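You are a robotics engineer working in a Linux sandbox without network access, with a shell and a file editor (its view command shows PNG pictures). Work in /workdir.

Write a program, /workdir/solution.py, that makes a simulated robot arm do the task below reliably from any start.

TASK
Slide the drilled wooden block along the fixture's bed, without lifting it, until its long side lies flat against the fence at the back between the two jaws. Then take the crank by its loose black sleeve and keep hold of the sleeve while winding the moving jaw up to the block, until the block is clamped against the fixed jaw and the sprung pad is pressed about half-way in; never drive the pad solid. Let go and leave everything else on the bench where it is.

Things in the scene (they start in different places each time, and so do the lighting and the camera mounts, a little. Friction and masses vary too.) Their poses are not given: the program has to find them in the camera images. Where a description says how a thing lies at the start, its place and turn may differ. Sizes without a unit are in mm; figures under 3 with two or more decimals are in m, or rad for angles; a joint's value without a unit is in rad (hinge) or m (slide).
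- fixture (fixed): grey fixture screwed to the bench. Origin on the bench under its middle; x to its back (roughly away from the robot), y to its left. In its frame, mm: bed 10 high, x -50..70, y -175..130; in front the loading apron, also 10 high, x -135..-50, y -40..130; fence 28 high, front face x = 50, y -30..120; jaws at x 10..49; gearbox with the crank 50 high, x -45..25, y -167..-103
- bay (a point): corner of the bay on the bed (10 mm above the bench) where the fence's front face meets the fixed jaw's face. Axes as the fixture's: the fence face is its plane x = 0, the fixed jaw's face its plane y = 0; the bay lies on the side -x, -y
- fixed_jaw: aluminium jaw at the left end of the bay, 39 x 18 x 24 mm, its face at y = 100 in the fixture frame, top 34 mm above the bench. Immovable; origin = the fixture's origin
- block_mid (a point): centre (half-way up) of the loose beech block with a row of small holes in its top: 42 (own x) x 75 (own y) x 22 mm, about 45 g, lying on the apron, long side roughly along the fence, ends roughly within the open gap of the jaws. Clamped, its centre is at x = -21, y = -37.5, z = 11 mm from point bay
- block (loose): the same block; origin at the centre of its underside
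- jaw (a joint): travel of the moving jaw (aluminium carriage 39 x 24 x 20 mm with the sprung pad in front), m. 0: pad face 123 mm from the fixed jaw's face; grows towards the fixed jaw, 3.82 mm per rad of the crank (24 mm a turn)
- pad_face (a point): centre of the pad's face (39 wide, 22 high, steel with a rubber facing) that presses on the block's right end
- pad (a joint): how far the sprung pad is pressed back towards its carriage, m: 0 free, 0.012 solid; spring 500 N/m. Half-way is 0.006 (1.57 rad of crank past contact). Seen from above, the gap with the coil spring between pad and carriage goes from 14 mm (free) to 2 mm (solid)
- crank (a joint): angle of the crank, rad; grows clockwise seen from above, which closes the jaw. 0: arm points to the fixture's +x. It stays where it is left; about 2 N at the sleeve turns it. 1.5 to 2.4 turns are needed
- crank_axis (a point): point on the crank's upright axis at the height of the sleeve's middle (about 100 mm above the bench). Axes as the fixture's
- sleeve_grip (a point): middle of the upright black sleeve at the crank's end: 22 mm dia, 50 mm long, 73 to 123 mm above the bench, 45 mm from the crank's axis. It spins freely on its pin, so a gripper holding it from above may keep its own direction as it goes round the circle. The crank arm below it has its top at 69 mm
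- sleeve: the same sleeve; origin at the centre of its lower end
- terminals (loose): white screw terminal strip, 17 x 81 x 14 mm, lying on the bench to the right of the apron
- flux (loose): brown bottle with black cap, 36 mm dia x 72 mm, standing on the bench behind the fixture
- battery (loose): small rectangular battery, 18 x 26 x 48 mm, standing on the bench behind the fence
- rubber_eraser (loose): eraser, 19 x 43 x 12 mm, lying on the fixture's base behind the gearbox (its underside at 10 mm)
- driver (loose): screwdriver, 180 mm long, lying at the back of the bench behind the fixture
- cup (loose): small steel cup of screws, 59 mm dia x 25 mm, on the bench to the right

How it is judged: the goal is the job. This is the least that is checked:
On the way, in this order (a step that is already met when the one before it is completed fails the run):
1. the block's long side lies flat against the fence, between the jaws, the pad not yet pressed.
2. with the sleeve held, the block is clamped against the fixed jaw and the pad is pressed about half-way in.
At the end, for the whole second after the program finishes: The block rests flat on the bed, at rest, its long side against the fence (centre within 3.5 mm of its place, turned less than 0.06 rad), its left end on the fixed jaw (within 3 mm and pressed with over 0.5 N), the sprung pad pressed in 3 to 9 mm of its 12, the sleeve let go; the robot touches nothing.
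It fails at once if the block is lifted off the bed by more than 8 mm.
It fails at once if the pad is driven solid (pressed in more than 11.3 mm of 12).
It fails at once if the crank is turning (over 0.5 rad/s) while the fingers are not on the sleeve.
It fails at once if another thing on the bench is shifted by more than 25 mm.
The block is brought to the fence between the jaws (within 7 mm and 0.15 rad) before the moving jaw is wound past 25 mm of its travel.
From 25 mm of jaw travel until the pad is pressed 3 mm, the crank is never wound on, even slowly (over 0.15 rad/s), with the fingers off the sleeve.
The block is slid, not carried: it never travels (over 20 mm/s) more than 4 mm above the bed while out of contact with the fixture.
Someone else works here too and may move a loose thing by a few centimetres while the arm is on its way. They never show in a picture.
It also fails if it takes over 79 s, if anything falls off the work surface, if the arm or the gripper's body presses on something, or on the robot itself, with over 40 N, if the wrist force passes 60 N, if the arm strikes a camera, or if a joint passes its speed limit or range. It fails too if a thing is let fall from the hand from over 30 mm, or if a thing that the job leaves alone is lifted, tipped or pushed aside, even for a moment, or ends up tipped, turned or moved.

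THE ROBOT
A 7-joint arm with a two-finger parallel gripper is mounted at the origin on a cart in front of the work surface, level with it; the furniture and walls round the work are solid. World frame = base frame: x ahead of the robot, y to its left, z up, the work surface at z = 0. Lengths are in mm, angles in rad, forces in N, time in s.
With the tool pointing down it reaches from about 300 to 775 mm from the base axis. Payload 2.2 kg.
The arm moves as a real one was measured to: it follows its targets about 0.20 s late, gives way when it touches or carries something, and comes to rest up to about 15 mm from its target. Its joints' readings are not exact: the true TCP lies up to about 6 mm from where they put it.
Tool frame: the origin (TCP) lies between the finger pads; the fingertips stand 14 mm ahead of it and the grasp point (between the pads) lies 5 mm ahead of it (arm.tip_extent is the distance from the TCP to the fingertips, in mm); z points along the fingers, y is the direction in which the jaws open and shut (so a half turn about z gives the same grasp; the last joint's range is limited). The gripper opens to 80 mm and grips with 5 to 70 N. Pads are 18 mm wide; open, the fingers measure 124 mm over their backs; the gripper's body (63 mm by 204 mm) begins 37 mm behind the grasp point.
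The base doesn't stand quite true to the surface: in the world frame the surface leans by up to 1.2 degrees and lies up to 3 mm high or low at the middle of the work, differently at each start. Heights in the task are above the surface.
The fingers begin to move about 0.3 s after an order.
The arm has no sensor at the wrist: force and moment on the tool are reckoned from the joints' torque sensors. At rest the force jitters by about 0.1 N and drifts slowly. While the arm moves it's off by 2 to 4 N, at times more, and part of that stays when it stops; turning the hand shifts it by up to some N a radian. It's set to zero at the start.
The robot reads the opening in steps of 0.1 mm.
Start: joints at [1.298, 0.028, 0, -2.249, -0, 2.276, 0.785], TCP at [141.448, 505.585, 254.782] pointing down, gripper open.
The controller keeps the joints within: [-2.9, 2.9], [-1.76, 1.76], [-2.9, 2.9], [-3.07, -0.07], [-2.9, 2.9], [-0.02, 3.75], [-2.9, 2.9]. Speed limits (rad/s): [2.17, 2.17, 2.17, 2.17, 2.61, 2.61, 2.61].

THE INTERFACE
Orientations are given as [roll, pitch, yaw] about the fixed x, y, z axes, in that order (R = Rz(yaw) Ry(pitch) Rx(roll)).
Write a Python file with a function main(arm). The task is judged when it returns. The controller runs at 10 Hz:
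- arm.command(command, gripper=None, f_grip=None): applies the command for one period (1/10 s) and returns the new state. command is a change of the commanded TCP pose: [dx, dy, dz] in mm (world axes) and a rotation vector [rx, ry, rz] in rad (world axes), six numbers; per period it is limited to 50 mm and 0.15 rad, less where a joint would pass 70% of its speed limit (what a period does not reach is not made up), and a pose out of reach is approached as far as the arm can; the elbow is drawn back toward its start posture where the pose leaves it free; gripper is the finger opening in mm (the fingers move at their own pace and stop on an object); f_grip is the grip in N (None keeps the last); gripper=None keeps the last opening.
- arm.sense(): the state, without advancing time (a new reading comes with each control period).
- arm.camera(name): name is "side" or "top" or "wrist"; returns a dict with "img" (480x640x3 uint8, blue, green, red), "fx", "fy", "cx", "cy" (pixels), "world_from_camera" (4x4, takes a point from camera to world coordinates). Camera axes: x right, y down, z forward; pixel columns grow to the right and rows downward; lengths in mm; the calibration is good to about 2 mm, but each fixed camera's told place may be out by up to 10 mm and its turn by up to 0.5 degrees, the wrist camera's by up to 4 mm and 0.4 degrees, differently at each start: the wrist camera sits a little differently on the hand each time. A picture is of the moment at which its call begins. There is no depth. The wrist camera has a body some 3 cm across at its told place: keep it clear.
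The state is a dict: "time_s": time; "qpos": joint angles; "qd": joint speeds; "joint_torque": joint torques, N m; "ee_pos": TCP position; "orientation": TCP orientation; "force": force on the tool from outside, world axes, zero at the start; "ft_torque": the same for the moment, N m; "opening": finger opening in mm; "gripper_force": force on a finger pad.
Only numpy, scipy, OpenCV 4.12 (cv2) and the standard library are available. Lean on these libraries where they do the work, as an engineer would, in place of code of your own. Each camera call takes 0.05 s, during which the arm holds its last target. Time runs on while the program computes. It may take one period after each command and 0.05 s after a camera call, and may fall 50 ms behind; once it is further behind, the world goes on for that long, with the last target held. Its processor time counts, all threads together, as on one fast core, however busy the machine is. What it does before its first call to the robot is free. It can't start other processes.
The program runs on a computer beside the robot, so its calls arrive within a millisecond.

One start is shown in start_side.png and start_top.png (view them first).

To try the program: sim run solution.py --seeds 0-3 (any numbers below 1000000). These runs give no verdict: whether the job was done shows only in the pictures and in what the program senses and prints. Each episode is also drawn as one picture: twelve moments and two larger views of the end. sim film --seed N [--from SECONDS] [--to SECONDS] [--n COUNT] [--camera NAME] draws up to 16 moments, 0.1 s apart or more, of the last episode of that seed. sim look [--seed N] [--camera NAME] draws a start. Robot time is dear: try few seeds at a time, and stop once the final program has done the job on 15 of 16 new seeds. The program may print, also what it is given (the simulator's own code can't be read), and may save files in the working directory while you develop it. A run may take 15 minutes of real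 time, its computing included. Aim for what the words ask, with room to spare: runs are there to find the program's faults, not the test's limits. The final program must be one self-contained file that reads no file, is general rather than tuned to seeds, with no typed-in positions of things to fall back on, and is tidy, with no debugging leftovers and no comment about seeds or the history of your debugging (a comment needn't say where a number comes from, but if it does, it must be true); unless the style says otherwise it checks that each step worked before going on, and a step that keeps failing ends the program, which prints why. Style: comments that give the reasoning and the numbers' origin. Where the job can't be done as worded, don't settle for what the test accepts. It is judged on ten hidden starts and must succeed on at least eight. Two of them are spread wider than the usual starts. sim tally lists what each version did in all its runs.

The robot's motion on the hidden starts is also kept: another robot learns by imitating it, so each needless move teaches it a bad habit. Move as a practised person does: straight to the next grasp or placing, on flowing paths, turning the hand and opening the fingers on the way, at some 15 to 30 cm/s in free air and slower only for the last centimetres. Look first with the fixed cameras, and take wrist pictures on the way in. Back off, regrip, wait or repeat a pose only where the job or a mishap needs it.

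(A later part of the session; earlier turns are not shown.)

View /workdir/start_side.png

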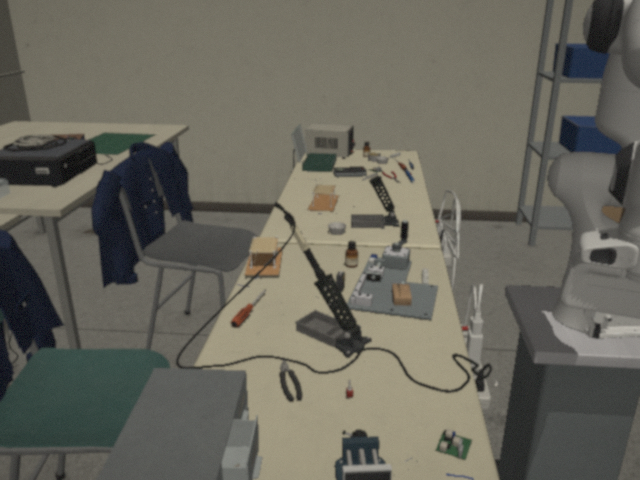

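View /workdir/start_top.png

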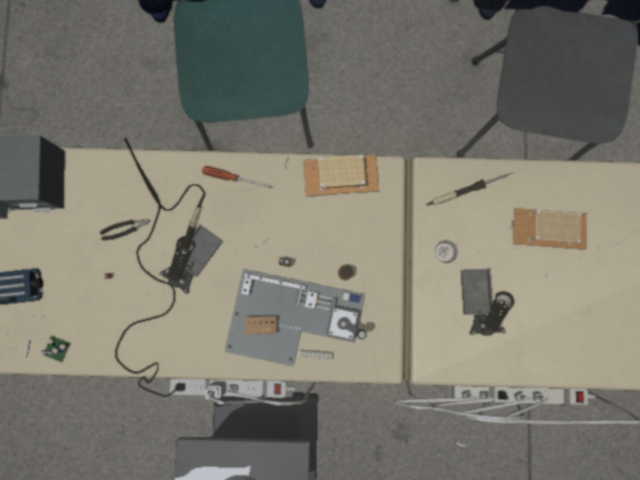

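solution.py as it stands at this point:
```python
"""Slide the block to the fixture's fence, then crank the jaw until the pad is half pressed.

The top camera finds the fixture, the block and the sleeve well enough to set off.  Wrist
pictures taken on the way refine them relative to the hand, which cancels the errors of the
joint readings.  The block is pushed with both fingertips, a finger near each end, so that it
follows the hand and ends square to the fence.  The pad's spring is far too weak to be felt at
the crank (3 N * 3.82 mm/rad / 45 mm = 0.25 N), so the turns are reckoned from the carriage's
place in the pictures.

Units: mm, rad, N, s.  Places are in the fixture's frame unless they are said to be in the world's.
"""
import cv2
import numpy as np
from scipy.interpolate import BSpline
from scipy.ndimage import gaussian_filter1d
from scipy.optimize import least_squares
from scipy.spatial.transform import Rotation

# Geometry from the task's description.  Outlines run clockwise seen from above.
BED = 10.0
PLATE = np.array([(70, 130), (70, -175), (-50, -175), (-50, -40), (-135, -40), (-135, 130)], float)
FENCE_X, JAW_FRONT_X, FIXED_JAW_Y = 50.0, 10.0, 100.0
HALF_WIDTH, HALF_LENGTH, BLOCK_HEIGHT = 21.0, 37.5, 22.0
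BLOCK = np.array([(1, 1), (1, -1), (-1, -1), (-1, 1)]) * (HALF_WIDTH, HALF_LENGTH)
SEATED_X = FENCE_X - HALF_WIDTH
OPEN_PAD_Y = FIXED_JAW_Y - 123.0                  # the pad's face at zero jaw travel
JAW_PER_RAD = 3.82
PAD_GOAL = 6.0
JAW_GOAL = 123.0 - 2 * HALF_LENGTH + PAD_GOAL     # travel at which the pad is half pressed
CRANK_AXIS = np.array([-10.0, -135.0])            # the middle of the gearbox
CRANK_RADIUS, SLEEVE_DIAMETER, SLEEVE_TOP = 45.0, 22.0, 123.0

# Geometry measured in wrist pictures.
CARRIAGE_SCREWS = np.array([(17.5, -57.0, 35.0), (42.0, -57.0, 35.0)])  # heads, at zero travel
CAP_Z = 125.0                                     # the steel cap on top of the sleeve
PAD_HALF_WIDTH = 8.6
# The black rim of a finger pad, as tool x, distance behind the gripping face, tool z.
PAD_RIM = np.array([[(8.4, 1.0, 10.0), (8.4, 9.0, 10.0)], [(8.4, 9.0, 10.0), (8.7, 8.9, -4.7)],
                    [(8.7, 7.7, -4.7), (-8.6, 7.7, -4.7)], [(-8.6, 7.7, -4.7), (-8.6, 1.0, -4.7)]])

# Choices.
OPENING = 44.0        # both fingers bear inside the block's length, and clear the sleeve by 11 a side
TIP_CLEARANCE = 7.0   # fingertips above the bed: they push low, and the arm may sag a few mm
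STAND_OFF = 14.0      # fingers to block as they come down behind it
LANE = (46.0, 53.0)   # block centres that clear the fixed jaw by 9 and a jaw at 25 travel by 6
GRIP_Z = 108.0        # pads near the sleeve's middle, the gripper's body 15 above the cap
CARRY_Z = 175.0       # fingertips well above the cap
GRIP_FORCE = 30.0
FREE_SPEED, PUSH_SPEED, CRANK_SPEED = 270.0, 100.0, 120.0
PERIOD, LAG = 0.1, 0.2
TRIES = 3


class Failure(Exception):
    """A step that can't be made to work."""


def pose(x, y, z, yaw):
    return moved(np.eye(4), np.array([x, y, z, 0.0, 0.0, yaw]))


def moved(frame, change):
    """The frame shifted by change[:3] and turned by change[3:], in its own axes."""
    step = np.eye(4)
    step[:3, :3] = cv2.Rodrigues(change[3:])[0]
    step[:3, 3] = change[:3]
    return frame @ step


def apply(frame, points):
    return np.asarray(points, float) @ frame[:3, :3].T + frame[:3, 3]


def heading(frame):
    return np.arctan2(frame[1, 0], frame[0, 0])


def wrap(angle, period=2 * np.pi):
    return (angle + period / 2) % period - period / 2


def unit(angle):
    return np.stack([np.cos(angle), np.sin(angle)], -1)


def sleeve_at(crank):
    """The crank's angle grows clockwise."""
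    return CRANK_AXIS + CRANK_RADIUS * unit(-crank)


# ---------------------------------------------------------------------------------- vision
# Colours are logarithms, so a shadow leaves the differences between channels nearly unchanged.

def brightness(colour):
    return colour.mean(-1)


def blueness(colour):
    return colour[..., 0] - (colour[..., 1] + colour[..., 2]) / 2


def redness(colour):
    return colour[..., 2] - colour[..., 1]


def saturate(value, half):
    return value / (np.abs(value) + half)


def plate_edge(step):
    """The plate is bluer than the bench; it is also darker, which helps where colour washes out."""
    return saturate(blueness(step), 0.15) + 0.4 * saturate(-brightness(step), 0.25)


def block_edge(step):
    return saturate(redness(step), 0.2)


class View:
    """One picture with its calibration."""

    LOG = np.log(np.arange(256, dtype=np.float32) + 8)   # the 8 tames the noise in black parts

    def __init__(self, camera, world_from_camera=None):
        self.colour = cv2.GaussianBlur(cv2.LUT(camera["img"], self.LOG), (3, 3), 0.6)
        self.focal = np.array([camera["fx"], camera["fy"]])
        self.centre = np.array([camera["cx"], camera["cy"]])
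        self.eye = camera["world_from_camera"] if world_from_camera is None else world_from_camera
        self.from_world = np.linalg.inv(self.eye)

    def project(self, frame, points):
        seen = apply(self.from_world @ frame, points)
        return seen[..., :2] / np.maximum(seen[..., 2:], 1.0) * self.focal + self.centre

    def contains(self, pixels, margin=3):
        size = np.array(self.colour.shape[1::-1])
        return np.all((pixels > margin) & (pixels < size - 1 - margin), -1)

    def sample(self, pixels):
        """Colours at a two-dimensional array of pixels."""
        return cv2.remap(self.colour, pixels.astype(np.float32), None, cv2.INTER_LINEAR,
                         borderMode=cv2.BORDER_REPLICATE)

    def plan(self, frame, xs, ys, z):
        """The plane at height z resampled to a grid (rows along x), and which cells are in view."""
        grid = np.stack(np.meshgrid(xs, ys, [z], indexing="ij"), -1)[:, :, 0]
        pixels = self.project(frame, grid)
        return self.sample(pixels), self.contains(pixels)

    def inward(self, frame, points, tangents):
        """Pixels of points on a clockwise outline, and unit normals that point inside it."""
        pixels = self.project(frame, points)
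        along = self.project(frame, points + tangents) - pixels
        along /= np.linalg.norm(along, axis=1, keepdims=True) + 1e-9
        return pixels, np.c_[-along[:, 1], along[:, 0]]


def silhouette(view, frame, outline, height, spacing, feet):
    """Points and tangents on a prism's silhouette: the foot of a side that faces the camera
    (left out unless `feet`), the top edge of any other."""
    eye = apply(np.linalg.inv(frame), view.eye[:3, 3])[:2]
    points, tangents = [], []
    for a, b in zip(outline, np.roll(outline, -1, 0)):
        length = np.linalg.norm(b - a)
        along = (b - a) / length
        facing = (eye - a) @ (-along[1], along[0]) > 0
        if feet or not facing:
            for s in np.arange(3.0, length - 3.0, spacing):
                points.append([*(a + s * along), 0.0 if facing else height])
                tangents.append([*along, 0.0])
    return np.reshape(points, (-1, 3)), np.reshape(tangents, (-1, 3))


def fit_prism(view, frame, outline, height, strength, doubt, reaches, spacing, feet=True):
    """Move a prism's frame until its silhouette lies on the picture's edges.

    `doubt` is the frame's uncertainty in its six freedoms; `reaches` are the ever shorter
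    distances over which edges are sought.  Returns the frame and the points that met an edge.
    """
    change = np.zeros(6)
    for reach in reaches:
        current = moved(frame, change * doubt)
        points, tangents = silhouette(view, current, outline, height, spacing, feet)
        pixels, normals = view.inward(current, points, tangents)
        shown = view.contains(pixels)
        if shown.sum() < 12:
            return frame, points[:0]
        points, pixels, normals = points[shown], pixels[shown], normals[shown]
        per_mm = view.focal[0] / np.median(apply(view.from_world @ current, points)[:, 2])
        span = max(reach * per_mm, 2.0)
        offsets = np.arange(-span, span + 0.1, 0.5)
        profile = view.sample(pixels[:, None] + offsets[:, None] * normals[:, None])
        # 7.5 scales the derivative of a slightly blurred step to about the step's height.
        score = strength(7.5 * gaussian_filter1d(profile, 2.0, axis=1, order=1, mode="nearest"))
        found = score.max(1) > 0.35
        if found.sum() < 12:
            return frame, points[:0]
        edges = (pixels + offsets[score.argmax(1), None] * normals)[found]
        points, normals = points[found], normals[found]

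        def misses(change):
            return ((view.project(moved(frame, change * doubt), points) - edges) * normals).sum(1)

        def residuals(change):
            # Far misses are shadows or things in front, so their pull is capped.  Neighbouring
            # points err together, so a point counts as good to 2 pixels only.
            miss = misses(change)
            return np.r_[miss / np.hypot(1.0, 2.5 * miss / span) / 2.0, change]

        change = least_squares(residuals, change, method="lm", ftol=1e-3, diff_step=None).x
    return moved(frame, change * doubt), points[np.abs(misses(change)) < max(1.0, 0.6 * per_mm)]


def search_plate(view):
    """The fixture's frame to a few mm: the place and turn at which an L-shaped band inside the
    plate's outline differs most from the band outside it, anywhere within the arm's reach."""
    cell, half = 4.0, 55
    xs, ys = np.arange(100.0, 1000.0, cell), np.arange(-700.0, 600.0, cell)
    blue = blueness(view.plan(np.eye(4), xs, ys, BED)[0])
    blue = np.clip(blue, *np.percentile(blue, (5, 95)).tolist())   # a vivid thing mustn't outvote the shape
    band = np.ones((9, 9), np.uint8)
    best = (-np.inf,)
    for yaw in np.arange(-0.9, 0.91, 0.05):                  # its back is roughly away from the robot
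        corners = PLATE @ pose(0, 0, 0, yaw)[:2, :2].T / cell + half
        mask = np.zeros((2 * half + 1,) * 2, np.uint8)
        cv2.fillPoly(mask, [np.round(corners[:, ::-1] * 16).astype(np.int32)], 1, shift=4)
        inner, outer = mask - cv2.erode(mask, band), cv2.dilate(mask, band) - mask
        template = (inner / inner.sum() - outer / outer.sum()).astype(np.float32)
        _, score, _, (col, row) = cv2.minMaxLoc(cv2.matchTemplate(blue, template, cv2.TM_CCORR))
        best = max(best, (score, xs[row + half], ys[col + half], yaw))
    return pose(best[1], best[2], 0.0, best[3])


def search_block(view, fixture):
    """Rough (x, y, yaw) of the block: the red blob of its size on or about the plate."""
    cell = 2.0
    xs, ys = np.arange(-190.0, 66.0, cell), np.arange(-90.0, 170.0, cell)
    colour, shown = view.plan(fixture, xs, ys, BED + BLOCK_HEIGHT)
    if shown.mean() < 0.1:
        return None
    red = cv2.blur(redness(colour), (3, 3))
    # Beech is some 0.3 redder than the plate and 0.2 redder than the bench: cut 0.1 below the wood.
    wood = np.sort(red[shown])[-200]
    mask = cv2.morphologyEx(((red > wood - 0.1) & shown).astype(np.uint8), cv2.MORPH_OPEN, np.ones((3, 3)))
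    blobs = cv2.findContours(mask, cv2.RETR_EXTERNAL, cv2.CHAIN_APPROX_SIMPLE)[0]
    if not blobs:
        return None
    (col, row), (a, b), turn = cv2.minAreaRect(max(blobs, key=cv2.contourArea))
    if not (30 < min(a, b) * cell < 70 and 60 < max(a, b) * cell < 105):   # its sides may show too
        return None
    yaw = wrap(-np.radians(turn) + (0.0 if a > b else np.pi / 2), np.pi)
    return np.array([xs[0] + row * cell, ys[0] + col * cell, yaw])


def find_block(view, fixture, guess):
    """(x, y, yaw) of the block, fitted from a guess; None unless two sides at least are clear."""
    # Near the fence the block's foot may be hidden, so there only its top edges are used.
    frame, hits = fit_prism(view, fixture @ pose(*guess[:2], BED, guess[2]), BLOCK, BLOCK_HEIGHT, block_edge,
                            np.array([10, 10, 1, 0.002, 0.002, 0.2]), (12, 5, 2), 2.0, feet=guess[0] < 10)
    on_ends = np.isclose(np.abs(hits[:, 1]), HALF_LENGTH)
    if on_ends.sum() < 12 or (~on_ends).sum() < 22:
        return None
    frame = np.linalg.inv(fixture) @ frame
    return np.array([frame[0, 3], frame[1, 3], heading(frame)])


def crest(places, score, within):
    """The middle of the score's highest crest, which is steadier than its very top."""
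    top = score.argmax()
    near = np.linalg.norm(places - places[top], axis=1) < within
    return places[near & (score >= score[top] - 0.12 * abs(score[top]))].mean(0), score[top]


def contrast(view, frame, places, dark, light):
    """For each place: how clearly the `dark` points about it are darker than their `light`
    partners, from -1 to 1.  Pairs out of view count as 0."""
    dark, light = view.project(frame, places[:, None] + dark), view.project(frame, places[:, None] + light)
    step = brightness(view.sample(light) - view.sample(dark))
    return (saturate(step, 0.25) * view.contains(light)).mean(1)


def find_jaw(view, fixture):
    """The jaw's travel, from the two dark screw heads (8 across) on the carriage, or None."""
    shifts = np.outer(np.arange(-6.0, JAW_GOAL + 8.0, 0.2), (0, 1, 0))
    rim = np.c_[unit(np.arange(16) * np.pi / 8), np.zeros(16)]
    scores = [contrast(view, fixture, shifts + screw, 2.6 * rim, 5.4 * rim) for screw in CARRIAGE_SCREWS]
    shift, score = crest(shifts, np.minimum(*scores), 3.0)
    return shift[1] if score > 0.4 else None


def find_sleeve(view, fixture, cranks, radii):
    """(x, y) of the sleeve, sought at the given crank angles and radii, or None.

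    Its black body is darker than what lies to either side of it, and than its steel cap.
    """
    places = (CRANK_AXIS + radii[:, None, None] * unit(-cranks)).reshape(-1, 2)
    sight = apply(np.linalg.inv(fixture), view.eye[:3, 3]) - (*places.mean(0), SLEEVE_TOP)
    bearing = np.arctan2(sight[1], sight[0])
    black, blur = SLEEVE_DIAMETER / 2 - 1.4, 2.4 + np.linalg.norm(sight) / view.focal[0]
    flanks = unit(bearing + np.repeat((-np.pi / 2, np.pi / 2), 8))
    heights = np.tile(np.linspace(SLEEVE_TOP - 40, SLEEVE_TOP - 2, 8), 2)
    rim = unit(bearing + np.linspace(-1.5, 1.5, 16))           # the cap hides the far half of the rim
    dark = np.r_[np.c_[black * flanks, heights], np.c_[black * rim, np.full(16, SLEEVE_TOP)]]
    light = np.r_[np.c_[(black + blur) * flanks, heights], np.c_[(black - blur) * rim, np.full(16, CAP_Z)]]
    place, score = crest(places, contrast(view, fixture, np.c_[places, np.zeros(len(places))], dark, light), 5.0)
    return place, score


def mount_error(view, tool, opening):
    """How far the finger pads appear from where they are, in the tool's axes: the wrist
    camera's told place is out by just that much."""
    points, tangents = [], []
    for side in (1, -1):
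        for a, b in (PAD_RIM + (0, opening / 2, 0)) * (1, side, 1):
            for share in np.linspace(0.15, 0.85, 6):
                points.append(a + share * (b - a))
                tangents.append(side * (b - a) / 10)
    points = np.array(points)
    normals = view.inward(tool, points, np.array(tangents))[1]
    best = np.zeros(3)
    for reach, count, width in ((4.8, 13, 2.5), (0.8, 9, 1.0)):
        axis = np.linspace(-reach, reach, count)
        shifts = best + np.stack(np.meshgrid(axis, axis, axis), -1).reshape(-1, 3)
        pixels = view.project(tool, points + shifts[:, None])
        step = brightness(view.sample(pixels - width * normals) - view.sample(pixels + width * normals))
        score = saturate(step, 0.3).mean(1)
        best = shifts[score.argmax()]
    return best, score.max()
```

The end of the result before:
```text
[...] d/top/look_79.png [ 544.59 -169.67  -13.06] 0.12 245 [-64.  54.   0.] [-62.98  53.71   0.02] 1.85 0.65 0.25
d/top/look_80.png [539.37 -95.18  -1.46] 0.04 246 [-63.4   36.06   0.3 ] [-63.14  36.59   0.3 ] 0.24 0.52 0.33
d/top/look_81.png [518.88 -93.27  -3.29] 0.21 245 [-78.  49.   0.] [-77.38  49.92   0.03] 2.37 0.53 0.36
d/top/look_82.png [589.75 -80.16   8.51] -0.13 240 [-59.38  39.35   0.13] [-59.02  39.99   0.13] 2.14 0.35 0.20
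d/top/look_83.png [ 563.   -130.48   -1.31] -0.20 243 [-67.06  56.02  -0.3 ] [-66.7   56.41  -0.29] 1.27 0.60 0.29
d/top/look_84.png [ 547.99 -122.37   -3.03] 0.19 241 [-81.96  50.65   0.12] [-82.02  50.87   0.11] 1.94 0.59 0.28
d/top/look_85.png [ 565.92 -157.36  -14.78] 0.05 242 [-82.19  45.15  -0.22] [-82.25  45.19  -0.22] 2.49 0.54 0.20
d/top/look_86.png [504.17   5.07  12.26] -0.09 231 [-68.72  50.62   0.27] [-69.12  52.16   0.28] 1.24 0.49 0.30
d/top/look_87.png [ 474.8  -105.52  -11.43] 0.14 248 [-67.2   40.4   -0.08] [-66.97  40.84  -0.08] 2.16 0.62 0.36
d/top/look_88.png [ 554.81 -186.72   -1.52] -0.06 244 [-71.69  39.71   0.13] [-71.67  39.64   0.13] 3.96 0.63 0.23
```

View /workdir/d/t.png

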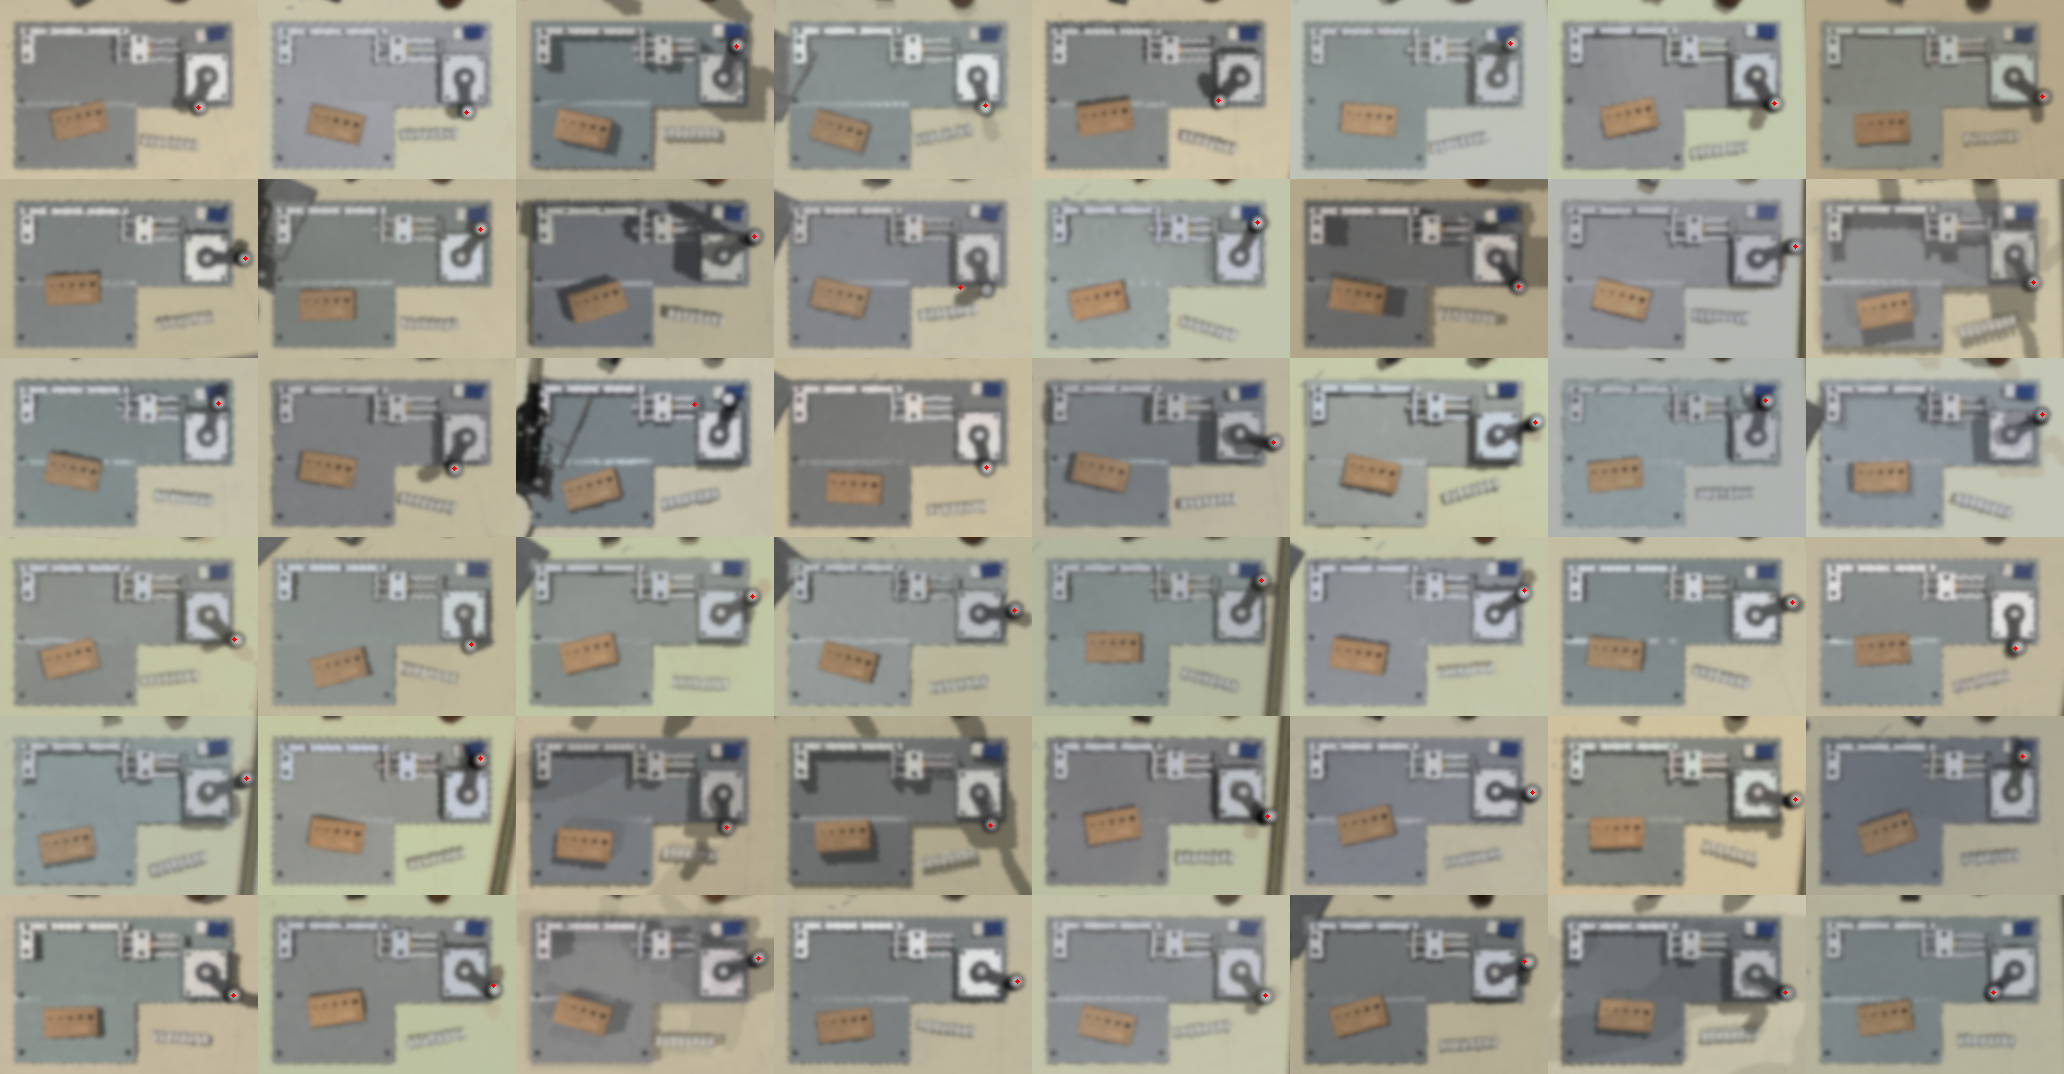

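```bash
cd /workdir; python3 -c "
import cv2,numpy as np
I=[cv2.resize(cv2.imread('d/top/look_%d.png'%k)[130:400,100:420],None,fx=2,fy=2,interpolation=cv2.INTER_CUBIC) for k in (59,50,44,86,55,46)]
cv2.imwrite('d/t.png',np.vstack([np.hstack(I[:3]),np.hstack(I[3:])]))"
for s in 26 27 28 29 30; do sim look --seed $s --camera top; done; md5sum pics/look* d/top/look_{57,58,59,60,61}.png | sort
```

View /workdir/d/t.png

```text
picture: /workdir/pics/look_89.png
picture: /workdir/pics/look_90.png
picture: /workdir/pics/look_91.png
picture: /workdir/pics/look_92.png
picture: /workdir/pics/look_93.png
310393b522b91293a6ea305e172b4ecc  d/top/look_61.png
310393b522b91293a6ea305e172b4ecc  pics/look_93.png
6854c7ad7b75ec625057fc7fc8fbff70  d/top/look_59.png
6854c7ad7b75ec625057fc7fc8fbff70  pics/look_91.png
715b9e7b69cca42218346186acbdca2c  d/top/look_58.png
715b9e7b69cca42218346186acbdca2c  pics/look_90.png
8015cf3e16ceaf132c7ff39d8e41c594  d/top/look_57.png
8015cf3e16ceaf132c7ff39d8e41c594  pics/look_89.png
91fcd18b6b1c2cc604dcdccad2087b66  d/top/look_60.png
91fcd18b6b1c2cc604dcdccad2087b66  pics/look_92.png
```

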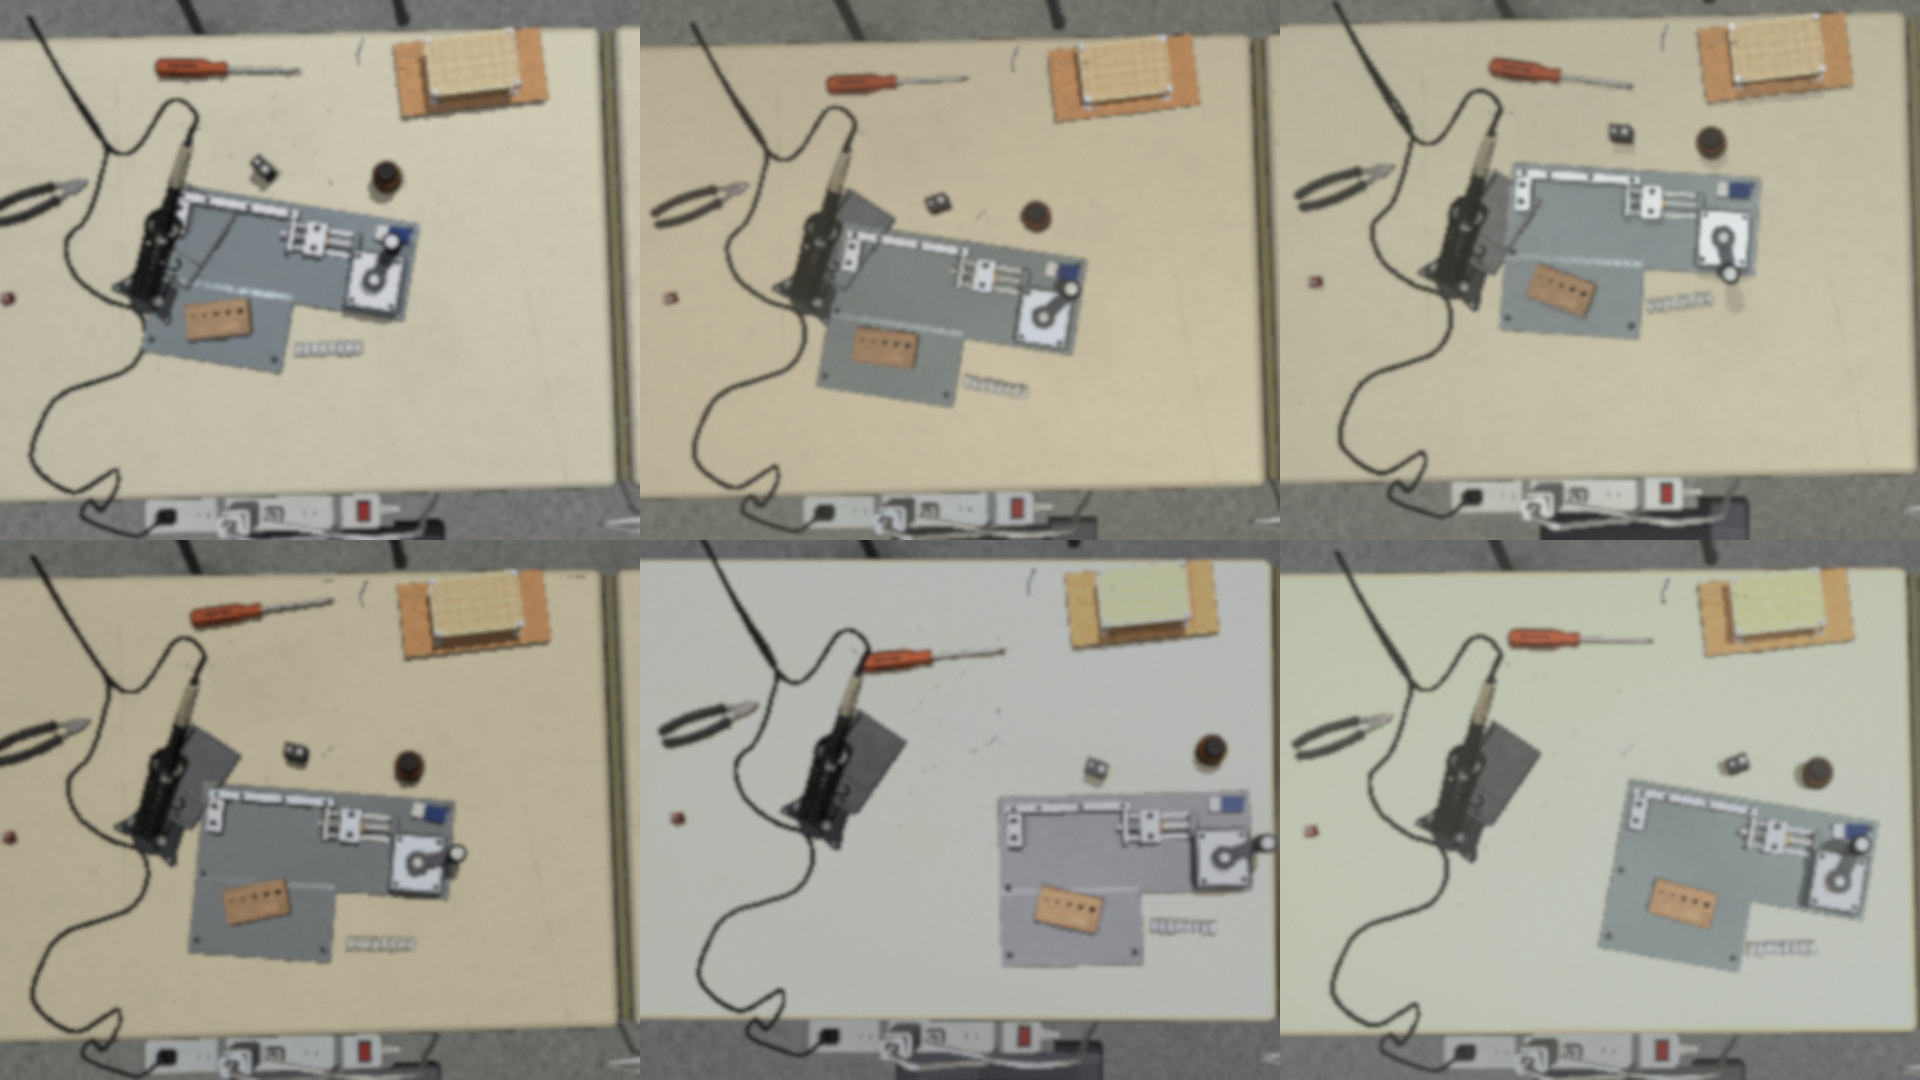

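```bash
cd /workdir; rm pics/look_*; python3 - <<'E'
s=open('solution.py').read()
s=s.replace('''    place, score = crest(places, contrast(view, fixture, np.c_[places, np.zeros(len(places))], dark, light), 5.0)
    return place, score
''','''    place, score = crest(places, contrast(view, fixture, np.c_[places, np.zeros(len(places))], dark, light), 5.0)
    return place if score > 0.45 else None


def find_crank(view, fixture):
    """The crank's angle in a distant picture, where its dark arm on the gearbox's bright lid is
    easier to see than the sleeve."""
    cranks = np.arange(0.0, 2 * np.pi, 0.02)
    along = np.tile(np.linspace(18.0, 32.0, 6), 2)
    aside = np.repeat((-13.0, 13.0), 6)
    scores = []
    for crank in cranks:
        arm = fixture @ pose(*CRANK_AXIS, ARM_TOP, -crank)
        scores.append(contrast(view, arm, np.zeros((1, 3)), np.outer(along, (1, 0, 0)), np.c_[along, aside, 0 * along])[0])
    return crank_of(crest(sleeve_at(cranks), np.array(scores), 20.0)[0])
''')
s=s.replace('''    return CRANK_AXIS + CRANK_RADIUS * unit(-crank)
''','''    return CRANK_AXIS + CRANK_RADIUS * unit(-crank)


def crank_of(sleeve):
    return -np.arctan2(sleeve[1] - CRANK_AXIS[1], sleeve[0] - CRANK_AXIS[0])
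''').replace("CRANK_RADIUS, SLEEVE_DIAMETER, SLEEVE_TOP = 45.0, 22.0, 123.0","CRANK_RADIUS, ARM_TOP = 45.0, 69.0\nSLEEVE_DIAMETER, SLEEVE_TOP = 22.0, 123.0")
s+='''

class Scene:
    """What is known of the fixture (a frame in the world) and of the things on it."""

    def __init__(self, arm):
        self.arm = arm
        view = View(arm.camera("top"))
        self.fixture, hits = fit_prism(view, search_plate(view), PLATE, BED, plate_edge,
                                       np.array([5, 5, 0.5, 0.002, 0.002, 0.05]), (10, 4), 4.0)
        if len(hits) < 100:                                   # of some 240 round the outline
            raise Failure("the fixture is not in the top picture")
        self.block = search_block(view, self.fixture)
        if self.block is None:
            raise Failure("the block is not on the fixture")
        self.sleeve = sleeve_at(find_crank(view, self.fixture))
        self.jaws = []                                        # readings since the crank last moved
        self.seen = dict.fromkeys(("fixture", "block", "sleeve"), -np.inf)   # when, by the wrist
        self.time = 0.0
        camera, tool, opening = self.wrist_picture()
        self.mount, score = mount_error(View(camera), tool, opening)
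        print("mount", self.mount, score)
        if score < 0.35:
            self.mount = np.zeros(3)                          # the told place is within 4 mm

    def wrist_picture(self):
        state = self.arm.sense()
        self.time = state["time_s"]
        return self.arm.camera("wrist"), tool_frame(state), state["opening"]

    def look(self, *things):
        """Refit the fixture in a wrist picture, then the things named."""
        camera, tool, _ = self.wrist_picture()
        eye = camera["world_from_camera"].copy()
        eye[:3, 3] -= tool[:3, :3] @ self.mount
        view = View(camera, eye)
        if np.isinf(self.seen["fixture"]):    # the top camera may be out by 10 mm + 0.5 deg at 1.4 m
            doubt, reaches = np.array([15, 15, 4, 0.015, 0.015, 0.03]), (28, 10, 4, 2)
        else:                                 # the joints' errors change by a few mm as the arm moves
            doubt, reaches = np.array([3, 3, 1.5, 0.005, 0.005, 0.01]), (8, 3, 1.5)
        fixture, hits = fit_prism(view, self.fixture, PLATE, BED, plate_edge, doubt, reaches, 4.0)
        across = np.isin(hits[:, 1], PLATE[:, 1]).sum()
        if min(across, len(hits) - across) >= 8:              # edges both ways, or it could slide
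            self.fixture, self.seen["fixture"] = fixture, self.time
        elif np.isinf(self.seen["fixture"]):
            return
        if "block" in things:
            guess = search_block(view, self.fixture)
            block = find_block(view, self.fixture, self.block if guess is None else guess)
            if block is not None:
                self.block, self.seen["block"] = block, self.time
        if "jaw" in things:
            jaw = find_jaw(view, self.fixture)
            if jaw is not None:
                self.jaws.append(jaw)
        if "sleeve" in things:
            sleeve = find_sleeve(view, self.fixture, crank_of(self.sleeve) + np.arange(-0.4, 0.4, 0.012),
                                 CRANK_RADIUS + np.arange(-4.0, 4.1, 0.5))
            if sleeve is not None:
                self.sleeve, self.seen["sleeve"] = sleeve, self.time
        print("look %.2f" % self.time, self.local(np.r_[tool[:3, 3], heading(tool)]), self.fixture[:3, 3], across, len(hits) - across,
              self.block if self.seen["block"] == self.time else None, self.jaws[-3:], self.sleeve if self.seen["sleeve"] == self.time else None)

    def world(self, stances):
        """Hand poses (x, y, z, yaw) from the fixture's frame into the world's."""
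        stances = np.asarray(stances, float)
        return np.concatenate([apply(self.fixture, stances[..., :3]), stances[..., 3:] + heading(self.fixture)], -1)

    def local(self, stance):
        return np.r_[apply(np.linalg.inv(self.fixture), stance[:3]), stance[3] - heading(self.fixture)]

    def fence_gap(self):
        """The wider of the gaps between the block's back corners and the fence."""
        return SEATED_X - self.block[0] + HALF_LENGTH * abs(self.block[2])


# ---------------------------------------------------------------------------------- motion

def tool_frame(state):
    frame = np.eye(4)
    frame[:3, :3] = Rotation.from_euler("xyz", state["orientation"]).as_matrix()
    frame[:3, 3] = state["ee_pos"]
    return frame


class Hand:
    """Moves the downward-pointing hand; its poses are (x, y, z, yaw) in the world."""

    def __init__(self, arm):
        self.arm = arm
        self.state = arm.sense()
        self.aim = self.place                  # where the hand should be, once it has caught up
        self.target = self.place               # what the controller has been told
        self.trim = np.zeros(4)
        self.trail = [np.r_[self.time, self.aim]]
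        self.opening = OPENING

    @property
    def time(self):
        return self.state["time_s"]

    @property
    def place(self):
        return np.r_[self.state["ee_pos"], self.state["orientation"][2]]

    def step(self, aim, gain=0.25):
        """One period.  Joint friction leaves the arm several mm off its target, so the miss
        against the aim of LAG ago is integrated into a trim."""
        self.aim = np.array(aim)
        change = self.aim + self.trim - self.target
        change /= max(1.0, np.linalg.norm(change[:3]) / 48.0, abs(change[3]) / 0.14)   # the controller's limits
        self.target = self.target + change
        self.state = self.arm.command([*change[:3], 0.0, 0.0, change[3]], gripper=self.opening, f_grip=GRIP_FORCE)
        self.trail = self.trail[-6:] + [np.r_[self.time, self.aim]]
        times, *aims = np.transpose(self.trail)
        due = np.array([np.interp(self.time - LAG, times, values) for values in aims])
        # At speed the miss is mostly the lag's uncertainty, which mustn't be learnt.
        gain /= 1.0 + (np.linalg.norm(self.aim[:3] - due[:3]) / 25.0) ** 2
        limit = np.array([15.0, 15.0, 15.0, 0.06])
        self.trim = np.clip(self.trim + gain * (due - self.place), -limit, limit)

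    def glide(self, route, speed, watch=None, limit=20.0):
        """Follow the smooth curve from here through the control points `route()`, easing in and out.

        `watch(distance left)` is called every period and may take pictures; the route is asked
        for afresh each time and its changes are blended in.  Returns False if a force of over
        `limit` stopped the hand.
        """
        start, rest_force = self.aim, self.state["force"]
        shares = np.linspace(0.0, 1.0, 200)
        share, pace, blend, left = 0.0, 0.0, np.zeros(4), np.inf
        while share < 1.0 or np.linalg.norm(blend[:3]) > 1.0:
            if watch and share > 0.0:
                watch(left)
            controls = np.vstack([start, route()])
            knots = np.r_[0, 0, np.linspace(0, 1, len(controls) - 1), 1, 1]
            curve = BSpline(knots, controls, 2)
            # A radian of turn counts as 150 mm, which keeps the wrist within its speed.
            lengths = np.r_[0, np.linalg.norm(np.diff(curve(shares), axis=0) * (1, 1, 1, 150), axis=1).cumsum()]
            blend = 0.55 * (self.aim - curve(share))
            done = np.interp(share, shares, lengths)
            period = PERIOD + min(self.arm.sense()["time_s"] - self.time, 0.05)   # a picture takes time
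            pace = min(speed, pace + 500.0 * period, 12.0 + np.sqrt(2 * 220.0 * max(lengths[-1] - done - 3.0, 0.0)))
            done += pace * period
            share, left = np.interp(done, lengths, shares), max(lengths[-1] - done, 0.0)
            self.step(curve(share) + blend)
            if np.linalg.norm(self.state["force"] - rest_force) > limit:
                self.relax()
                return False
        return True

    def relax(self):
        """Give up any strain: aim at where the hand is."""
        self.aim, self.trim = self.place, np.zeros(4)
        self.trail = [np.r_[self.time, self.aim]]


def every(seconds, scene):
    return scene.arm.sense()["time_s"] - scene.time >= seconds


def behind(block, direction, gap, height):
    """The hand's pose with its fingers `gap` behind the face of the block that is pushed to send
    it in `direction`: 0 to the fence, +-pi/2 along it."""
    yaw = block[2] + direction
    depth = (HALF_LENGTH if direction else HALF_WIDTH) + PAD_HALF_WIDTH + gap
    return np.r_[block[:2] - depth * unit(yaw), height, yaw]


def come_behind(hand, scene, direction):
    """Swing over and come down behind the block, watching it all the way in case it is moved."""
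    low = BED + TIP_CLEARANCE + hand.arm.tip_extent
    start = hand.aim

    def route():
        end = scene.world(behind(scene.block, direction, STAND_OFF, low))
        return [start + (0.55, 0.55, 0.15, 0.75) * (end - start), end + (0, 0, 150, 0), end]

    def watch(left):
        if left < 260 and every(0.3, scene):
            scene.look("block")

    return hand.glide(route, FREE_SPEED, watch, limit=15.0)


def push_to_fence(hand, scene):
    low = BED + TIP_CLEARANCE + hand.arm.tip_extent
    first = scene.block.copy()
    lane = np.clip(first[1], *LANE)
    slip = 0.0

    def route():
        blocks = [first, (-20.0, lane - slip, 0), (-10.0, lane - slip, 0), (SEATED_X, lane - slip, 0)]
        return scene.world([behind(np.array(block), 0.0, 0.0, low) for block in blocks])

    def watch(left):
        nonlocal slip
        if every(0.3, scene):
            place = hand.place
            scene.look("block")
            if scene.seen["block"] == scene.time:
                stance = scene.local(place)
                slip = (scene.block[:2] - stance[:2]) @ unit(stance[3] + np.pi / 2)
                print("   slip", slip, (scene.block[:2] - stance[:2]) @ unit(stance[3]))

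    hand.glide(route, PUSH_SPEED, watch)
    for _ in range(8):
        hand.step(hand.aim + np.r_[1.0 * unit(hand.aim[3]), 0, 0])
        scene.look("block")
        print("  F", hand.state["force"], hand.trim)


def reach_sleeve(hand, scene):
    here = scene.local(hand.aim)
    back = here - np.r_[12.0 * unit(here[3]), 0, 0]

    def route():
        return scene.world([back, (*back[:2], CARRY_Z + 10, 0), (*scene.sleeve, CARRY_Z + 10, 0),
                            (*scene.sleeve, SLEEVE_TOP + 25, 0), (*scene.sleeve, GRIP_Z, 0)])

    def watch(left):
        if left > 15 and every(0.3, scene):
            scene.look("block", "jaw", "sleeve")

    hand.glide(route, FREE_SPEED, watch, limit=15.0)
    for opening in (30, 27, 25, 23, 21, 0, 0, 0, 0, 0):
        hand.opening = opening
        hand.step(hand.aim, gain=0.25 if hand.state["opening"] > 26 else 0)
        print("grip", hand.state["opening"], hand.state["gripper_force"], scene.local(hand.place), hand.state["force"])


def wind(hand, scene):
    jaw = np.median(scene.jaws)
    first = crank_of(scene.sleeve)
    goal = first + (JAW_GOAL - jaw) / JAW_PER_RAD
    print("jaw", jaw, first * JAW_PER_RAD, goal)
    offset = scene.local(hand.place) - np.r_[sleeve_at(first), 0, 0]
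    frame = scene.fixture
    angle, pace = first, 0.0
    for k in range(200):
        pace = min(CRANK_SPEED, pace + 30.0, 12 + np.sqrt(2 * 200 * CRANK_RADIUS * (goal - angle)))
        angle = min(goal, angle + pace * PERIOD / CRANK_RADIUS)
        hand.step(scene.world(np.r_[sleeve_at(angle), 0, 0] + offset), gain=0)
        p = scene.local(hand.place) - offset
        print("wind %.2f %.2f r %.1f z %.1f" % (angle, wrap(crank_of(p) - angle), np.linalg.norm(p[:2] - CRANK_AXIS), p[2]), hand.state["force"], hand.state["opening"])
        if angle == goal or np.linalg.norm(hand.state["force"]) > 40:
            break
    for _ in range(4):
        hand.step(hand.aim, gain=0)
        p = scene.local(hand.place) - offset
        print("end %.2f" % wrap(crank_of(p) - angle), hand.state["force"])
    hand.opening = OPENING
    for _ in range(5):
        hand.step(hand.aim, gain=0)
        print("open", scene.local(hand.place), hand.state["force"], hand.state["opening"])
    here = scene.local(hand.aim)
    scene.jaws = []
    hand.glide(lambda: scene.world([(*here[:2], CARRY_Z, 0), (here[0], here[1] + 90, CARRY_Z + 20, 0)]), FREE_SPEED)
    for _ in range(3):
        hand.step(hand.aim)
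        scene.look("block", "jaw")


def main(arm):
    np.set_printoptions(precision=2, suppress=True, linewidth=200)
    scene = Scene(arm)
    hand = Hand(arm)
    print(scene.block, scene.sleeve, hand.time)
    if come_behind(hand, scene, 0.0):
        push_to_fence(hand, scene)
        reach_sleeve(hand, scene)
        wind(hand, scene)
'''
open('solution.py','w').write(s)
E
cat > rec_tail.py <<'E'

import pickle as _pk
class _Rec:
    def __init__(s,arm): s.a=arm;s.tip_extent=arm.tip_extent;s.log=[];s.pics=[]
    def sense(s): return s.a.sense()
    def camera(s,n):
        st=s.a.sense();c=s.a.camera(n);s.pics.append((n,c,st));return c
    def command(s,c,**k):
        st=s.a.command(c,**k);s.log.append((np.array(c),k,st));return st
_main=main
def main(arm):
    r=_Rec(arm)
    try: _main(r)
    finally:
        tag=int(abs(r.pics[0][1]['world_from_camera'][0,3])*100);print('REC',tag)
        _pk.dump((r.log,r.pics),open('d/rec_%d.pkl'%tag,'wb'))
E
cat solution.py rec_tail.py > rec.py; sim run rec.py --seeds 0
```

```text
seed 0: ran (18.7 s)
  peaks (forces smoothed over 0.04 s; joint_speed as a share of its limit): {'wrist_N': 15.32, 'joint_speed': 0.37}
  printed:
    mount [-2.2  1.4 -0.8] 0.6530947
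    [-58.02  54.14   0.14] [  27.39 -160.04] 0.1
    look 2.20 [-225.09  179.15  212.15    0.35] [559.08 -62.86   0.08] 20 40 None [] None
    look 2.55 [-172.07  111.62  193.02    0.23] [556.76 -60.6    1.84] 46 40 [-57.23  54.17   0.13] [] None
    look 2.90 [-128.13   61.68  141.29    0.15] [555.85 -59.91   3.34] 51 52 [-57.93  54.6    0.13] [] None
    look 3.25 [-111.47   48.86   72.4     0.13] [556.06 -60.05   4.12] 50 30 [-57.83  54.43   0.14] [] None
    look 3.60 [-105.55   47.44   31.06    0.13] [556.29 -60.17   4.31] 31 23 [-57.58  54.34   0.14] [] None
       slip 0.47591776441183065 48.453612830374766
    look 3.95 [-81.07  48.98  29.47   0.12] [556.29 -60.17   4.31] 34 4 [-51.99  53.8    0.12] [] None
       slip 1.3603896683624486 29.446505381126975
    look 4.30 [-49.11  51.97  31.26   0.03] [556.29 -60.17   4.31] 37 0 [-19.76  54.35   0.04] [] None
       slip 1.441257756755506 29.41172809311997
    look 4.65 [-17.31  54.95  31.43   0.  ] [556.9  -62.63   4.03] 21 31 [12.32 56.53  0.01] [] None
       slip 1.4582681324411753 29.631657624271263
    look 5.00 [-0.9  54.26 29.06 -0.  ] [556.72 -63.07   3.96] 15 33 [28.69 55.87  0.  ] [] None
      F [-2.19 -3.1   3.45] [ 6.    0.48 -3.85 -0.01]
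    look 5.15 [-0.89 54.22 28.86 -0.  ] [556.75 -63.07   3.96] 16 33 [28.68 55.82  0.  ] [] None
      F [-2.91 -3.13  4.07] [ 6.08  0.09 -3.39 -0.01]
    look 5.30 [-0.85 54.22 28.77 -0.  ] [556.73 -63.12   3.95] 16 33 [28.67 55.83  0.  ] [] None
      F [-4.63 -2.86  6.45] [ 6.46 -0.35 -2.9  -0.01]
    look 5.45 [-0.87 54.19 28.82 -0.  ] [556.76 -63.13   3.95] 16 33 [28.67 55.82  0.  ] [] None
      F [-5.29 -2.83  6.5 ] [ 7.07 -0.81 -2.42 -0.01]
    look 5.60 [-0.85 54.18 28.87 -0.  ] [556.76 -63.15   3.95] 14 33 [28.67 55.82  0.  ] [] None
      F [-6.11 -2.89  6.24] [ 7.93 -1.31 -1.95 -0.01]
    look 5.75 [-0.84 54.13 28.93 -0.  ] [556.8  -63.15   3.95] 15 32 [28.7  55.77  0.  ] [] None
      F [-6.61 -2.5   6.28] [ 9.02 -1.84 -1.5  -0.01]
    look 5.90 [-0.85 54.1  29.   -0.  ] [556.84 -63.16   3.95] 15 32 [28.68 55.75  0.  ] [] None
      F [-7.54 -2.14  6.48] [10.36 -2.4  -1.07 -0.01]
    look 6.05 [-0.87 54.1  29.09 -0.  ] [556.9  -63.19   3.95] 16 32 [28.64 55.72  0.  ] [] None
      F [-8.01 -1.94  5.52] [11.94 -2.99 -0.66 -0.01]
    look 6.40 [-0.77 53.94 31.05  0.  ] [557.   -63.21   3.95] 16 33 [28.13 55.63  0.01] [] None
    look 6.75 [11.88 55.28 86.73  0.01] [555.52 -64.83   5.25] 37 57 [22.07 58.53 -0.  ] [] None
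    look 7.10 [ 25.19   6.34 176.2   -0.02] [553.1  -65.01   5.25] 77 111 [14.76 58.72 -0.05] [np.float64(1.0000000000000062)] None
    look 7.45 [ 28.69 -93.5  187.86  -0.02] [550.33 -64.13   5.8 ] 56 117 [14.9  58.78 -0.05] [np.float64(1.0000000000000062), np.float64(1.4000000000000068)] [  28.46 -159.58]
    look 7.80 [  30.54 -161.45  171.19   -0.02] [548.66 -62.19   5.92] 22 113 None [np.float64(1.0000000000000062), np.float64(1.4000000000000068), np.float64(0.4000000000000057)] [  27.87 -160.73]
    grip 44.00000000000001 0.0 [  30.74 -159.77  106.62    0.  ] [ 2.25 -4.06  0.68]
    grip 44.00000000000001 0.0 [  30.79 -160.46  106.55   -0.  ] [ 2.15 -4.04  0.55]
    grip 44.00000000000001 0.0 [  30.74 -160.96  106.42   -0.  ] [ 2.37 -4.42  0.43]
    grip 37.839999999999996 0.0 [  30.7  -161.14  106.28   -0.  ] [ 2.26 -4.2   0.31]
    grip 29.26 0.0 [  30.72 -161.1   106.15   -0.  ] [ 2.42 -4.12  0.42]
    grip 25.52 0.0 [  30.75 -160.9   106.     -0.  ] [ 2.02 -4.15  0.57]
    grip 23.32 0.0 [  30.8  -160.65  105.88   -0.01] [ 1.99 -4.59  0.3 ]
    grip 21.56 21.19778484106064 [  30.83 -160.48  105.77   -0.01] [ 1.66 -4.09  1.64]
    grip 21.45 29.98574674129486 [  30.83 -160.49  105.76   -0.01] [ 1.42 -4.48  1.99]
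    grip 21.45 29.98432606458664 [  30.83 -160.53  105.76   -0.01] [ 1.72 -4.53  1.76]
    jaw 1.0000000000000062 2.280006571024963 14.471205908645278
    wind 0.66 -0.07 r 45.0 z -0.0 [ 1.47 -4.34  1.79] 21.45
    wind 0.80 -0.20 r 45.1 z -0.1 [ 1.46 -3.14  3.13] 21.45
    wind 1.00 -0.39 r 45.2 z -0.1 [ 1.79 -1.75  3.18] 21.45
    wind 1.26 -0.62 r 45.3 z -0.1 [ 2.12 -1.37  3.34] 21.45
    wind 1.53 -0.76 r 45.4 z -0.2 [ 3.94 -1.3   4.56] 21.45
    wind 1.80 -0.83 r 45.6 z -0.3 [ 4.24 -2.99  4.76] 21.45
    wind 2.06 -0.87 r 45.7 z -0.4 [ 3.99 -4.04  3.13] 21.45
    wind 2.33 -0.92 r 45.7 z -0.5 [ 5.88 -5.94  3.14] 21.45
    wind 2.60 -0.97 r 45.7 z -0.6 [ 4.48 -9.66  2.4 ] 21.45
    wind 2.86 -1.01 r 45.7 z -0.7 [  2.44 -12.01   2.83] 21.45
    wind 3.13 -1.04 r 45.7 z -0.8 [ -0.24 -11.41   2.59] 21.45
    wind 3.40 -1.05 r 45.7 z -0.9 [ -3.83 -11.39   3.54] 21.45
    wind 3.66 -1.05 r 45.5 z -0.9 [ -6.94 -11.23   5.32] 21.45
    wind 3.93 -1.03 r 45.2 z -0.9 [-11.14  -7.85   6.58] 21.45
    wind 4.20 -0.94 r 44.9 z -0.9 [-9.69 -3.3   5.39] 21.45
    wind 4.46 -0.80 r 45.0 z -0.6 [ 3.72 -6.95 -9.76] 21.45
    wind 4.73 -0.71 r 44.5 z -0.6 [ 1.55 -5.6  -4.79] 21.45
    wind 5.00 -0.69 r 44.2 z -0.5 [-0.61 -4.26 -3.57] 21.45
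    wind 5.26 -0.72 r 43.8 z -0.3 [-1.08 -2.84 -4.06] 21.45
    wind 5.53 -0.75 r 43.5 z -0.2 [-1.15 -0.88 -4.49] 21.45
    wind 5.80 -0.76 r 43.4 z -0.1 [ 0.01 -2.17 -4.19] 21.45
    wind 6.06 -0.77 r 43.3 z 0.0 [ 1.47 -0.44 -3.18] 21.45
    wind 6.33 -0.77 r 43.3 z 0.1 [ 2.63 -0.23 -2.1 ] 21.45
    wind 6.60 -0.76 r 43.4 z 0.2 [ 4.87 -1.11 -2.27] 21.45
    wind 6.86 -0.74 r 43.6 z 0.2 [ 6.14 -1.56 -2.57] 21.45
    wind 7.13 -0.71 r 44.0 z 0.1 [ 8.08 -2.09 -2.3 ] 21.45
    wind 7.40 -0.68 r 44.8 z -0.1 [ 1.43 -0.88  1.23] 21.45
    wind 7.66 -0.70 r 45.3 z -0.3 [2.44 0.38 2.8 ] 21.45
    wind 7.93 -0.76 r 45.4 z -0.3 [ 4.33 -1.3   1.9 ] 21.45
    wind 8.20 -0.83 r 45.6 z -0.4 [ 4.56 -2.27  2.31] 21.45
    wind 8.46 -0.91 r 45.7 z -0.5 [ 5.07 -5.44  1.57] 21.45
    wind 8.73 -0.96 r 45.7 z -0.6 [ 5.71 -8.36  1.94] 21.45
    wind 9.00 -1.01 r 45.7 z -0.7 [  3.93 -10.78   1.78] 21.45
    wind 9.26 -1.04 r 45.9 z -0.8 [ 2.   -9.85  2.53] 21.45
    wind 9.53 -1.05 r 45.8 z -0.9 [ -0.75 -11.55   3.1 ] 21.45
    wind 9.80 -1.06 r 45.7 z -0.9 [ -4.74 -12.7    3.83] 21.45
    wind 10.06 -1.05 r 45.4 z -0.9 [ -8.07 -10.52   5.41] 21.45
    wind 10.33 -0.99 r 45.1 z -0.9 [-9.71 -6.17  5.58] 21.45
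    wind 10.60 -0.87 r 45.1 z -0.8 [-2.49 -5.6  -1.63] 21.45
    wind 10.86 -0.74 r 44.8 z -0.7 [ 1.03 -7.49 -3.96] 21.45
    wind 11.13 -0.69 r 44.3 z -0.6 [-1.55 -3.98 -3.28] 21.45
    wind 11.40 -0.70 r 44.0 z -0.4 [-1.17 -2.41 -3.28] 21.45
    wind 11.66 -0.73 r 43.6 z -0.3 [-0.53 -2.39 -3.83] 21.45
    wind 11.93 -0.76 r 43.5 z -0.1 [ 1.1  -2.76 -3.85] 21.45
    wind 12.20 -0.76 r 43.3 z -0.1 [ 1.14 -1.34 -2.08] 21.45
    wind 12.46 -0.77 r 43.3 z 0.0 [ 0.44 -0.21 -2.04] 21.45
    wind 12.73 -0.77 r 43.3 z 0.1 [ 2.96  0.78 -2.22] 21.45
    wind 13.00 -0.75 r 43.5 z 0.1 [ 4.42  0.33 -2.12] 21.45
    wind 13.26 -0.73 r 43.8 z 0.1 [ 5.18 -0.99 -1.09] 21.45
    wind 13.53 -0.69 r 44.2 z 0.1 [ 5.03 -2.13 -1.82] 21.45
    wind 13.80 -0.67 r 45.2 z -0.3 [-1.25  0.7   6.65] 21.45
    wind 14.06 -0.72 r 45.3 z -0.3 [ 2.42 -1.47  2.48] 21.45
    wind 14.28 -0.74 r 45.6 z -0.4 [ 4.54 -2.8   1.1 ] 21.45
    wind 14.44 -0.71 r 45.7 z -0.5 [ 4.95 -4.27  0.61] 21.45
    wind 14.47 -0.58 r 45.8 z -0.5 [ 5.41 -5.93  0.54] 21.45
    end -0.45 [ 5.13 -6.29 -0.24]
    end -0.37 [ 4.79 -6.87  0.07]
    end -0.33 [ 3.99 -7.06 -0.05]
    end -0.32 [ 4.42 -7.08  0.44]
    open [  -7.26 -181.24  105.16   -0.02] [ 4.48 -7.38  0.39] 21.45
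    open [  -7.27 -181.24  105.16   -0.02] [ 4.64 -7.09  0.24] 21.45
    open [  -7.27 -181.25  105.16   -0.02] [ 4.5  -7.35  0.08] 21.45
    open [  -8.64 -180.82  104.22   -0.01] [ 3.5  -4.72 -0.65] 27.720000000000002
    open [ -10.91 -180.21  102.49   -0.01] [ 3.66 -4.19 -0.79] 37.18000000000001
    look 17.05 [-22.99 -87.66 195.35   0.01] [550.83 -63.18   5.11] 68 128 [12.53 62.17  0.  ] [np.float64(53.300000000000054)] None
    look 17.20 [-24.72 -87.47 195.04   0.01] [550.88 -63.09   5.  ] 67 128 [12.5  62.24  0.  ] [np.float64(53.300000000000054), np.float64(53.40000000000005)] None
    look 17.35 [-25.26 -87.49 194.78   0.  ] [550.87 -63.07   5.05] 67 128 [12.53 62.23  0.  ] [np.float64(53.300000000000054), np.float64(53.40000000000005), np.float64(53.300000000000054)] None
    REC 48762
seed 0 drawn, picture: /workdir/pics/film_11_0.png
1 run
```

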